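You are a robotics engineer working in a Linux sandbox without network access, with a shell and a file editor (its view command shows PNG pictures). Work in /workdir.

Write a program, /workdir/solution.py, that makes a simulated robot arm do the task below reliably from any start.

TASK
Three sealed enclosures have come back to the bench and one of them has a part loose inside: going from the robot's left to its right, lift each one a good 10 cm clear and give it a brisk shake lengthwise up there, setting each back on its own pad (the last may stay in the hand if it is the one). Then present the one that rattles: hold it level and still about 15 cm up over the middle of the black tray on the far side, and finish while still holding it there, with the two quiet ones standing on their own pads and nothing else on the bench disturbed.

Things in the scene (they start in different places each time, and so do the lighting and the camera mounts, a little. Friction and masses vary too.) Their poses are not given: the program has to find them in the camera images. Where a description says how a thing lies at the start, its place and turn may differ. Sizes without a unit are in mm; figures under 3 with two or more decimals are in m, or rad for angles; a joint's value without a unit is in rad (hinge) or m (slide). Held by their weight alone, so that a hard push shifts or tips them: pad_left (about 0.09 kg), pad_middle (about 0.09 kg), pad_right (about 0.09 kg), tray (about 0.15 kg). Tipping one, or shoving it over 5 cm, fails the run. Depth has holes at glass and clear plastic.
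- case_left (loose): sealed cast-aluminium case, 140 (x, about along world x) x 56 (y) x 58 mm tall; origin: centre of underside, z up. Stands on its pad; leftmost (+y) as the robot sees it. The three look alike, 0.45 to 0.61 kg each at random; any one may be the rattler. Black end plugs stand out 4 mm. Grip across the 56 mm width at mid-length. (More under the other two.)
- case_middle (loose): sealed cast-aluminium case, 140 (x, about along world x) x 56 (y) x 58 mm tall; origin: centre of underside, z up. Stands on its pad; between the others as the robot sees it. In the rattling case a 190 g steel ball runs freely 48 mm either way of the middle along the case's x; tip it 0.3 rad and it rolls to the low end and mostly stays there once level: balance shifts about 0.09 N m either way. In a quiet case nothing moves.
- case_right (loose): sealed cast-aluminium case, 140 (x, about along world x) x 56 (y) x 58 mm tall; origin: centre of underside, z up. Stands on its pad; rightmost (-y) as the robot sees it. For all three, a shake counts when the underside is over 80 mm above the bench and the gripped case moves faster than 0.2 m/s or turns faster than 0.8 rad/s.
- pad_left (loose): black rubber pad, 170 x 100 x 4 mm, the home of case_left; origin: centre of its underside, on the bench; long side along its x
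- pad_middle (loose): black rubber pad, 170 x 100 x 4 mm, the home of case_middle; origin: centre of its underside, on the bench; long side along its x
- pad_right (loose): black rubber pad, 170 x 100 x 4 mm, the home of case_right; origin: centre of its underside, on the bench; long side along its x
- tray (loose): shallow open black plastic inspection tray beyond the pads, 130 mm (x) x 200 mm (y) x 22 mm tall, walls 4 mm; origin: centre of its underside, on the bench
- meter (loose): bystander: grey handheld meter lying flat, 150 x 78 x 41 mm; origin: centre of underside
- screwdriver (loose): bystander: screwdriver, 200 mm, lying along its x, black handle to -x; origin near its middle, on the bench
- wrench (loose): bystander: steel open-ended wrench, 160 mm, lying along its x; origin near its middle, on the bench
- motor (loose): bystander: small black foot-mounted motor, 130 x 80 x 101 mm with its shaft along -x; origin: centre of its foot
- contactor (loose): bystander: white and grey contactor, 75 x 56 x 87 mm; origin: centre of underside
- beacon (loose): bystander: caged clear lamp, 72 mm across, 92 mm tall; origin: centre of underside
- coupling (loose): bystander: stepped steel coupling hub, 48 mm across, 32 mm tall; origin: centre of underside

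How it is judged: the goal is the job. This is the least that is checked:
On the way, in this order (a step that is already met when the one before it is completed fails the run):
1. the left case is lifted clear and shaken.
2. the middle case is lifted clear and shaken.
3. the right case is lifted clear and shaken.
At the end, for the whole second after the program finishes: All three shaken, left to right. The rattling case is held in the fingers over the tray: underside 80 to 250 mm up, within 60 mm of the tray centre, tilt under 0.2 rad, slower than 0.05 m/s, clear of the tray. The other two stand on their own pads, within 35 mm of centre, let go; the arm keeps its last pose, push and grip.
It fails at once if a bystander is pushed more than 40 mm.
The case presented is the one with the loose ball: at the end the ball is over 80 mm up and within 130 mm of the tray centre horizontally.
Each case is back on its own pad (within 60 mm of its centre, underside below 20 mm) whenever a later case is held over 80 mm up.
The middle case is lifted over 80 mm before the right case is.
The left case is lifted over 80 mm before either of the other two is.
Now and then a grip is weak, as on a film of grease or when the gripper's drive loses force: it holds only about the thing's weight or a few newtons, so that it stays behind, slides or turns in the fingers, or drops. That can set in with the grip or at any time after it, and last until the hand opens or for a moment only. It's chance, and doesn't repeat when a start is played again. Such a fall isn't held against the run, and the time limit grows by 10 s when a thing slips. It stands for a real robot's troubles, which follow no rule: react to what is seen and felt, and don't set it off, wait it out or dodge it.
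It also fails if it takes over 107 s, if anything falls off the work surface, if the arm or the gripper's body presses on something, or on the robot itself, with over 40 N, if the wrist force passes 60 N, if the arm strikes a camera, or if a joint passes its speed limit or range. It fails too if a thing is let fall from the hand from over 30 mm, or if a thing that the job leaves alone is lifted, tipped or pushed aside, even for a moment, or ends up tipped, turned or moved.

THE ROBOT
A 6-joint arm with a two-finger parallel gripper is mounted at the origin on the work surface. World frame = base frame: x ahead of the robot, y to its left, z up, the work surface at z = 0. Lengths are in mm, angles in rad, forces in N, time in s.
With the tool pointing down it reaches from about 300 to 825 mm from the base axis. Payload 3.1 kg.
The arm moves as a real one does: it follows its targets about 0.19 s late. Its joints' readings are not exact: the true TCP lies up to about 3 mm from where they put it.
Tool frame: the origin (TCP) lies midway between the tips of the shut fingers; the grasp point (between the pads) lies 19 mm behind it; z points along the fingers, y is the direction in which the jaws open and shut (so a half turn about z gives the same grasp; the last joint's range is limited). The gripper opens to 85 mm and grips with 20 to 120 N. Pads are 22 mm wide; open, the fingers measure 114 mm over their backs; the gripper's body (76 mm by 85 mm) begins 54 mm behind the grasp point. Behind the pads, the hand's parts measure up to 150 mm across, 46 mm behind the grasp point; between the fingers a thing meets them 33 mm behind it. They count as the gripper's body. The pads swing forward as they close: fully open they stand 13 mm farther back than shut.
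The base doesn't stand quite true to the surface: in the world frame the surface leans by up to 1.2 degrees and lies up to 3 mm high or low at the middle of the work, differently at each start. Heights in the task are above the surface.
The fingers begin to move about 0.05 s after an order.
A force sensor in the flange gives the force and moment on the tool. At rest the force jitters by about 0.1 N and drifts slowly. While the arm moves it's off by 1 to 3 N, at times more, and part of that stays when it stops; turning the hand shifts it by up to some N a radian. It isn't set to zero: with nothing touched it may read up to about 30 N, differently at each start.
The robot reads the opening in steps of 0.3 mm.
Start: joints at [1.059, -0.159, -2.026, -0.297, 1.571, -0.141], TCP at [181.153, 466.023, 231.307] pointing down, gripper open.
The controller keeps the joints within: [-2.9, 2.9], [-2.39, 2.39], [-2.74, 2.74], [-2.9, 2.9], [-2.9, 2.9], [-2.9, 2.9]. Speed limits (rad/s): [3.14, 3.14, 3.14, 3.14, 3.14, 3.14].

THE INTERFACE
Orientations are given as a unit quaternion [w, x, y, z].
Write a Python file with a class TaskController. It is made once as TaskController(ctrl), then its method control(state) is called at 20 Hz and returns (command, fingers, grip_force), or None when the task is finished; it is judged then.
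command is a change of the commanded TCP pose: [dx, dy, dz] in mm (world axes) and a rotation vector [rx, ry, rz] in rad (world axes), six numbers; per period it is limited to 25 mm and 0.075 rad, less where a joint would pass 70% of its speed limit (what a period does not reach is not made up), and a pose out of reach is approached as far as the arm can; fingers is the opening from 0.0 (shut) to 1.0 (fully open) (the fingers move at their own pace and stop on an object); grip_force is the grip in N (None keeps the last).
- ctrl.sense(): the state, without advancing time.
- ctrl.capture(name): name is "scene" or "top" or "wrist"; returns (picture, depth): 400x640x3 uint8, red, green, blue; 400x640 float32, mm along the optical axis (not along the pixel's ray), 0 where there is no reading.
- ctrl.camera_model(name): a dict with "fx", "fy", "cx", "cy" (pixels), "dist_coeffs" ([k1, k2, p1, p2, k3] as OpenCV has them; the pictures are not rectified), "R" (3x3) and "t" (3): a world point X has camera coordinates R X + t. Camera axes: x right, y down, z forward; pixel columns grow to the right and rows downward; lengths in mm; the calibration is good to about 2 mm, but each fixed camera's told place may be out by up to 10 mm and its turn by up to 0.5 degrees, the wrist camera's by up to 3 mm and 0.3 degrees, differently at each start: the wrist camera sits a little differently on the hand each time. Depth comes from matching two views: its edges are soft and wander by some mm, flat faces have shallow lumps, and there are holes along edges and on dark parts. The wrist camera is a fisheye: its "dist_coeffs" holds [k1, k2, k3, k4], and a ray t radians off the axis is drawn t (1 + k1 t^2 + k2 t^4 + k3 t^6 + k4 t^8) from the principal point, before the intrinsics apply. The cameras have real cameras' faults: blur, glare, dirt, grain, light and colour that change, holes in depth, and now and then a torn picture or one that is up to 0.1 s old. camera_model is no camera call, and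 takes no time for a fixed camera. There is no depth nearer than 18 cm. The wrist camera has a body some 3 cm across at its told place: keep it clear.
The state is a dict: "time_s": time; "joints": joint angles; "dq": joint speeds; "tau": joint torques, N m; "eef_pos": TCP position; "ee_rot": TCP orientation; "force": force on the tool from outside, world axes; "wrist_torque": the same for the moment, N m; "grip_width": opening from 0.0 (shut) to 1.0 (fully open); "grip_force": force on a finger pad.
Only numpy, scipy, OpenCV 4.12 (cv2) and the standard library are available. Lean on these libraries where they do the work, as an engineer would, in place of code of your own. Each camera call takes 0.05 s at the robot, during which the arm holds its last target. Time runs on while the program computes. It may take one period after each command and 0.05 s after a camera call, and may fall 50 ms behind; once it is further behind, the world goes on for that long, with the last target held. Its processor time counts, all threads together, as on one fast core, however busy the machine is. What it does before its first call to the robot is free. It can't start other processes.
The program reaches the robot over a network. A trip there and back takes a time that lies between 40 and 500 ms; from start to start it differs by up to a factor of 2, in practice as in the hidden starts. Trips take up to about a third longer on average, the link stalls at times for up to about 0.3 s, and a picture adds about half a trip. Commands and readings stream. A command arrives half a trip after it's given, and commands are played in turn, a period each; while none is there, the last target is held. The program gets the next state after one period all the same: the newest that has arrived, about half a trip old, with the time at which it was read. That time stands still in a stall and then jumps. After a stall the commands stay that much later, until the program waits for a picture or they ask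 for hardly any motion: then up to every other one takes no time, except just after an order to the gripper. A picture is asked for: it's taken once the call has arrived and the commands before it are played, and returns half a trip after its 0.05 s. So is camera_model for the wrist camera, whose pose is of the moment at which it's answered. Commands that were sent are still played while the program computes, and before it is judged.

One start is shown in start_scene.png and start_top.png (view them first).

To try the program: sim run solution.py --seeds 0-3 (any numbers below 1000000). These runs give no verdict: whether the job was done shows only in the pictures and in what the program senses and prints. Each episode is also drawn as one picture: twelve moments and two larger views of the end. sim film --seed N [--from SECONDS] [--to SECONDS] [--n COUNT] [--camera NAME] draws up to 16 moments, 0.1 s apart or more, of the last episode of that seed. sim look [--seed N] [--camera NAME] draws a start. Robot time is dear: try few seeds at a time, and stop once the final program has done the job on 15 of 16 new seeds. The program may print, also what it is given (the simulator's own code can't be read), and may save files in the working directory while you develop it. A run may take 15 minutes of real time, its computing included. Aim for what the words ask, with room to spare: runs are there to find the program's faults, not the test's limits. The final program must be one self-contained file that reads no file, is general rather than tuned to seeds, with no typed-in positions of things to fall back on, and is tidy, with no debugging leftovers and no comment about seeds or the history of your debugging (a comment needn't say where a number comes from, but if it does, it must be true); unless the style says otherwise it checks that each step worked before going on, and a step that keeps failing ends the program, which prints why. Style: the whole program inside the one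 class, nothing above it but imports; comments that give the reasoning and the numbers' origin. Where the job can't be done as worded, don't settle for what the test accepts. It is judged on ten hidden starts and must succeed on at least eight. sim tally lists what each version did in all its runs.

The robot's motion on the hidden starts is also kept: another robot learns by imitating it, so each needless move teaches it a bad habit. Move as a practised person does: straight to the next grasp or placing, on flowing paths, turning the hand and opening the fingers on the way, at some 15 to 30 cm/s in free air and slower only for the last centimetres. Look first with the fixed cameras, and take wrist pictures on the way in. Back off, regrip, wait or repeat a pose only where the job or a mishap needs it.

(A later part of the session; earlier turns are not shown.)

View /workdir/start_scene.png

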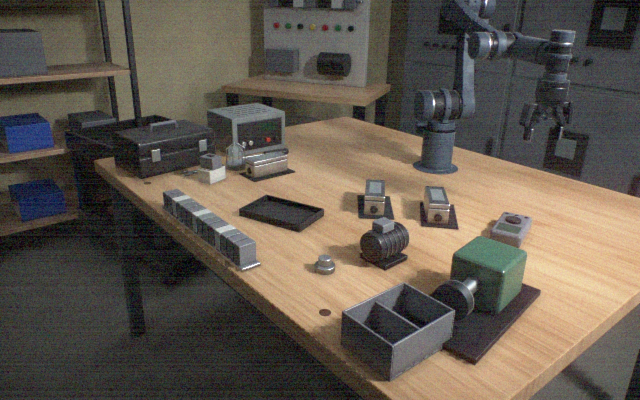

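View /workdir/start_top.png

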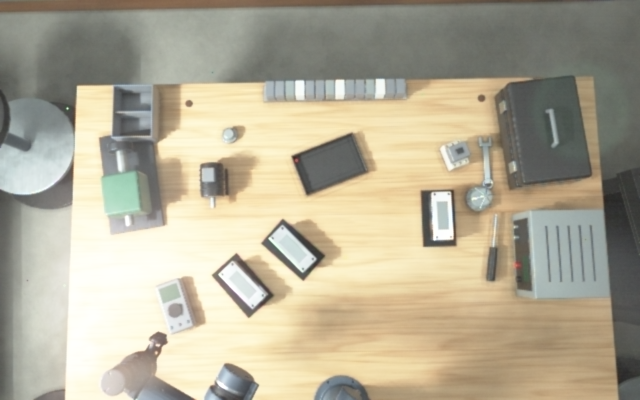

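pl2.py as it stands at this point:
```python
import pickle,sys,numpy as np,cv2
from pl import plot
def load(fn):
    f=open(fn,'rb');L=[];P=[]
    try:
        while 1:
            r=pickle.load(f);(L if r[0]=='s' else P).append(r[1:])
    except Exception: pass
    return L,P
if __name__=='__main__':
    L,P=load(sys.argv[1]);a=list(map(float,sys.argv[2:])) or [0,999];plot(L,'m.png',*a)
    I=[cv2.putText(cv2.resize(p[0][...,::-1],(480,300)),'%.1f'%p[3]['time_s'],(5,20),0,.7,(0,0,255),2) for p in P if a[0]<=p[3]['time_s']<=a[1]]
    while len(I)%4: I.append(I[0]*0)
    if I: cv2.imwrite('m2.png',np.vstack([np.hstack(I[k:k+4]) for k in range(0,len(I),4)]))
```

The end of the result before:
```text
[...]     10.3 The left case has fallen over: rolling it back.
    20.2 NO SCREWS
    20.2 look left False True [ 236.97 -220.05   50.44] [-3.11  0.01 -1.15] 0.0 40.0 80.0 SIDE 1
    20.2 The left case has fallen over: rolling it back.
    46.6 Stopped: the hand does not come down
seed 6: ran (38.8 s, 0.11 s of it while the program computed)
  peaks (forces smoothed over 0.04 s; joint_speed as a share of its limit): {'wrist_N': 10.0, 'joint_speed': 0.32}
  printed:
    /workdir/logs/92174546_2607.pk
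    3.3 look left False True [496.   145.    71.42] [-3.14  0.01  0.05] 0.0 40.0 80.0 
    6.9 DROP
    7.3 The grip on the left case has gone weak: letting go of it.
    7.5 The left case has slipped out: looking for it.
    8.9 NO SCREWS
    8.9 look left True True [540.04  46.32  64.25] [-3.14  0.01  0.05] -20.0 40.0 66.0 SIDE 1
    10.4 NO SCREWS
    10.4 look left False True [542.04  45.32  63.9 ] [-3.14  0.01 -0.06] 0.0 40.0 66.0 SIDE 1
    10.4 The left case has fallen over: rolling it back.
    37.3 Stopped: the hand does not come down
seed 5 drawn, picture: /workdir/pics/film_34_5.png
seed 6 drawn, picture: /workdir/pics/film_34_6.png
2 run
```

```bash
cd /workdir; python3 pl2.py logs/92174547_2605.pk; python3 - <<'E'
from pl2 import *
np.set_printoptions(precision=2,suppress=True,linewidth=200)
for f,a,b in(('logs/92174547_2605.pk',12,29),('logs/92174546_2607.pk',12,19)):
  L,P=load(f)
  for t,s,p,q in L[::8]:
    if a<s['time_s']<b:print(t[:12],round(s['time_s'],1),p.round(),(s['eef_pos']-p).round(1),s['joints'],s['force'].round(),round(s['grip_width']*85,1))
E
sim film --seed 5 --from 12 --to 27 --n 16
```

View /workdir/m2.png

View /workdir/pics/film_34_6.png

```text
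move/examine 12.3 [481. 118. 106.] [  1.1  -1.1 -73.6] [ 0.09  0.26 -2.31 -1.    1.59  0.03] [ 5. -9. -4.] 55.5
move/examine 12.7 [425.  53. 149.] [ 50.1  64.4 -55.8] [ 0.09  0.05 -2.27 -0.75  1.59  0.03] [ 6. -9. -7.] 55.5
move/examine 13.1 [361. -21. 149.] [67.  81.2 -4.3] [ 0.02 -0.21 -2.28 -0.41  1.48  0.12] [ 5. -8. -8.] 55.5
move/examine 13.5 [303. -89. 149.] [57.8 75.2 -8.1] [-0.06 -0.29 -2.27 -0.1   1.29  0.4 ] [ 7. -9. -8.] 55.5
move/examine 13.9 [ 235. -169.  147.] [68.5 86.5 -3.6] [-0.18 -0.25 -2.2   0.18  1.13  0.71] [ 8. -9. -9.] 55.5
move/examine 14.3 [ 212. -196.   94.] [29.3 33.7 50.2] [-0.38 -0.2  -2.17  0.34  0.97  0.94] [ 11. -12.  -8.] 55.5
settle/exami 14.7 [ 212. -196.   84.] [-1.   2.1 12.5] [-0.49 -0.11 -2.26  0.2   0.91  0.99] [  9. -10. -11.] 55.5
move/examine 15.1 [ 212. -196.   69.] [-0.7 -0.8 15.3] [-0.49 -0.08 -2.28  0.15  0.9   0.99] [  8. -11. -11.] 55.5
move/examine 15.5 [ 212. -196.   44.] [ 1.7  1.  25.3] [-0.48 -0.04 -2.3   0.09  0.9   0.99] [  8. -10. -11.] 55.5
lower/examin 15.9 [ 212. -196.   43.] [1.3 1.1 2.1] [-0.48  0.03 -2.33  0.    0.9   0.99] [  8. -11. -11.] 55.5
lower/examin 16.3 [ 212. -196.   41.] [ 0.3 -0.4  2.8] [-0.49  0.03 -2.33 -0.01  0.9   1.  ] [  9. -11. -11.] 55.5
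lower/examin 16.7 [ 212. -196.   38.] [ 0.4 -0.6  3. ] [-0.49  0.04 -2.33 -0.02  0.9   1.  ] [  9. -10.  -8.] 55.5
let_go/exami 17.1 [ 212. -196.   37.] [ 0.7 -1.7  1.6] [-0.49  0.05 -2.34 -0.03  0.89  1.  ] [  7. -10.   1.] 55.8
move/examine 17.5 [ 254. -180.   67.] [-42.3 -16.3 -30.1] [-0.49  0.05 -2.34 -0.03  0.9   0.99] [  9. -12.  -7.] 66.1
move/examine 17.9 [ 274. -173.   81.] [-25.6 -10.9 -18.5] [-0.42  0.07 -2.19  0.13  0.95  1.05] [  9. -11.  -6.] 66.1
move/examine 18.3 [ 265. -191.  125.] [  7.4  16.9 -45.1] [-0.38  0.1  -2.1   0.22  0.97  1.09] [  8. -11.  -6.] 79.2
move/examine 18.7 [ 258. -203.  124.] [11.5 17.  -4.5] [-0.41 -0.01 -2.08  0.29  0.97  1.03] [  9. -11.  -5.] 80.1
move/examine 19.1 [ 253. -213.  123.] [ 7.1 11.3  2. ] [-0.58 -0.33 -2.36 -0.09  1.14  0.7 ] [  8. -11.  -4.] 80.1
settle/exami 19.5 [ 250. -219.  123.] [4.2 6.7 1.7] [-0.84 -0.6  -2.59 -0.35  1.47  0.37] [  6. -13.  -3.] 80.1
move/examine 20.2 [ 249. -220.  119.] [1.5 0.2 3.9] [-0.95 -0.66 -2.64 -0.41  1.59  0.26] [  5. -12.  -1.] 80.1
move/examine 20.6 [ 237. -220.   48.] [11.7 -0.  70.3] [-0.95 -0.65 -2.66 -0.43  1.59  0.24] [  5. -13.  -1.] 80.1
move/examine 21.1 [ 238. -220.   23.] [10.8 -9.9 39.9] [-0.97 -0.4  -2.74 -0.75  1.6   0.17] [  5. -13.  -2.] 80.1
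grasp/examin 21.4 [ 238. -220.   23.] [ 15.1 -15.9  14.1] [-0.97 -0.22 -2.74 -0.94  1.6   0.17] [  6. -13.  -1.] 69.1
move/examine 21.9 [ 238. -220.   39.] [ 14.8 -17.8  -2.8] [-0.98 -0.2  -2.74 -0.95  1.6   0.17] [  2. -11.   7.] 57.2
move/examine 22.2 [ 237. -220.  119.] [ 11.4 -11.1 -74.8] [-0.98 -0.29 -2.74 -0.84  1.6   0.17] [  5. -12.  -8.] 56.4
move/examine 22.6 [ 230. -225.  148.] [ 20.1  -8.3 -30.3] [-0.89 -0.52 -2.57 -0.4   1.47  0.27] [  5. -13.  -7.] 56.4
move/examine 23.1 [ 225. -229.  109.] [21.1 -5.3 40.7] [-0.68 -0.37 -2.33 -0.07  1.13  0.57] [  8. -12.  -8.] 56.1
move/examine 23.4 [ 225. -229.   83.] [14.1 -9.3 34.2] [-0.56 -0.05 -2.15  0.18  0.9   0.9 ] [  9. -11. -11.] 56.1
settle/exami 23.9 [ 225. -229.   83.] [ 15.6 -13.5  12.5] [-0.55  0.04 -2.14  0.15  0.86  0.94] [  9. -12. -11.] 56.1
settle/exami 24.2 [ 225. -229.   83.] [ 16.2 -14.7  11.6] [-0.55  0.04 -2.14  0.15  0.86  0.94] [  8. -11. -11.] 56.1
settle/exami 24.6 [ 225. -229.   83.] [ 15.6 -15.4  11.6] [-0.55  0.04 -2.14  0.15  0.86  0.94] [  8. -11. -11.] 56.1
settle/exami 25.1 [ 225. -229.   83.] [ 15.6 -15.5  11.6] [-0.55  0.04 -2.14  0.15  0.86  0.94] [  8. -11. -11.] 56.1
settle/exami 25.4 [ 225. -229.   83.] [ 15.6 -15.5  11.6] [-0.55  0.04 -2.14  0.15  0.86  0.94] [  8. -11. -11.] 56.1
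settle/exami 25.9 [ 225. -229.   83.] [ 15.6 -15.5  11.6] [-0.55  0.04 -2.14  0.15  0.86  0.94] [  8. -11. -11.] 56.1
move/examine 26.2 [ 225. -229.   57.] [ 15.6 -15.5  38.2] [-0.55  0.04 -2.14  0.15  0.86  0.94] [  8. -11. -11.] 56.1
lower/examin 26.6 [ 225. -229.   43.] [ 16.5 -16.2  28.4] [-0.55  0.09 -2.17  0.07  0.86  0.94] [  9. -11. -11.] 56.1
lower/examin 27.1 [ 225. -229.   43.] [ 15.7 -15.7  12.4] [-0.55  0.13 -2.19  0.02  0.86  0.94] [  9. -11. -11.] 56.1
lower/examin 27.4 [ 225. -229.   43.] [ 15.5 -15.6  11.7] [-0.55  0.13 -2.19  0.01  0.86  0.94] [  9. -11. -11.] 56.1
lower/examin 27.9 [ 225. -229.   43.] [ 15.5 -15.5  11.6] [-0.55  0.13 -2.19  0.01  0.86  0.94] [  8. -11. -11.] 56.1
lower/examin 28.2 [ 225. -229.   43.] [ 15.5 -15.5  11.6] [-0.55  0.13 -2.19  0.01  0.86  0.94] [  9. -11. -11.] 56.1
lower/examin 28.6 [ 225. -229.   43.] [ 15.5 -15.4  11.5] [-0.55  0.13 -2.19  0.01  0.86  0.94] [  8. -11. -11.] 56.1
move/examine 12.1 [542.  45.  73.] [  1.1  -1.2 -34.5] [-0.05  0.34 -2.13 -0.9   1.58  0.01] [-4.  5. 10.] 56.9
move/examine 12.5 [513.  24. 162.] [ 22.8  21.1 -96.9] [-0.05  0.26 -2.12 -0.78  1.58  0.01] [-2.  5. -5.] 56.9
move/examine 12.9 [427. -41. 165.] [ 84.9  67.4 -10.7] [-0.05 -0.   -2.11 -0.53  1.49  0.01] [ 0.  6. -1.] 56.9
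move/examine 13.3 [ 342. -106.  165.] [86.3 68.2 -4.2] [-0.03 -0.23 -2.34 -0.5   1.16  0.05] [-1.  4. -4.] 56.9
move/examine 13.7 [ 281. -152.  126.] [60.4 50.8 33.6] [-0.02 -0.44 -2.6  -0.5   0.78  0.1 ] [-1.  5. -4.] 56.9
move/examine 14.1 [ 281. -152.  100.] [22.1 23.3 36.7] [-0.03 -0.43 -2.74 -0.58  0.61  0.16] [-2.  4. -3.] 56.9
settle/exami 14.5 [ 281. -152.  100.] [25.4 24.5 15.7] [-0.02 -0.3  -2.74 -0.68  0.59  0.2 ] [-2.  4. -3.] 56.9
settle/exami 14.9 [ 281. -152.  100.] [26.  23.6 15.5] [-0.02 -0.29 -2.74 -0.69  0.59  0.2 ] [-2.  4. -2.] 56.9
settle/exami 15.3 [ 281. -152.  100.] [26.  23.5 15.6] [-0.02 -0.29 -2.74 -0.69  0.59  0.2 ] [-2.  4. -2.] 56.9
settle/exami 15.7 [ 281. -152.  100.] [25.8 22.9 15.6] [-0.02 -0.29 -2.74 -0.69  0.59  0.2 ] [-2.  4. -2.] 56.9
settle/exami 16.1 [ 281. -152.  100.] [25.8 22.8 15.8] [-0.02 -0.29 -2.74 -0.69  0.59  0.2 ] [-1.  4. -3.] 56.9
settle/exami 16.5 [ 281. -152.  100.] [25.8 22.8 15.8] [-0.02 -0.29 -2.74 -0.69  0.59  0.2 ] [-2.  4. -3.] 56.9
move/examine 16.9 [ 281. -152.   74.] [25.8 22.8 42.3] [-0.02 -0.29 -2.74 -0.69  0.59  0.2 ] [-2.  4. -2.] 56.9
lower/examin 17.3 [ 281. -152.   60.] [28.6 23.3 34.5] [-0.02 -0.15 -2.74 -0.81  0.59  0.22] [-2.  5. -3.] 56.9
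lower/examin 17.7 [ 281. -152.   60.] [31.1 24.9 19.5] [-0.01 -0.04 -2.74 -0.91  0.59  0.22] [-2.  4. -3.] 56.9
lower/examin 18.1 [ 281. -152.   60.] [31.6 25.8 17.7] [-0.01 -0.03 -2.74 -0.92  0.59  0.22] [-2.  4. -3.] 56.9
lower/examin 18.5 [ 281. -152.   60.] [31.6 25.9 17.6] [-0.01 -0.03 -2.74 -0.92  0.59  0.22] [-2.  4. -3.] 56.9
lower/examin 18.9 [ 281. -152.   60.] [31.6 25.9 17.5] [-0.01 -0.03 -2.74 -0.92  0.59  0.22] [-2.  4. -3.] 56.9
picture: /workdir/pics/part_2_5.png
```

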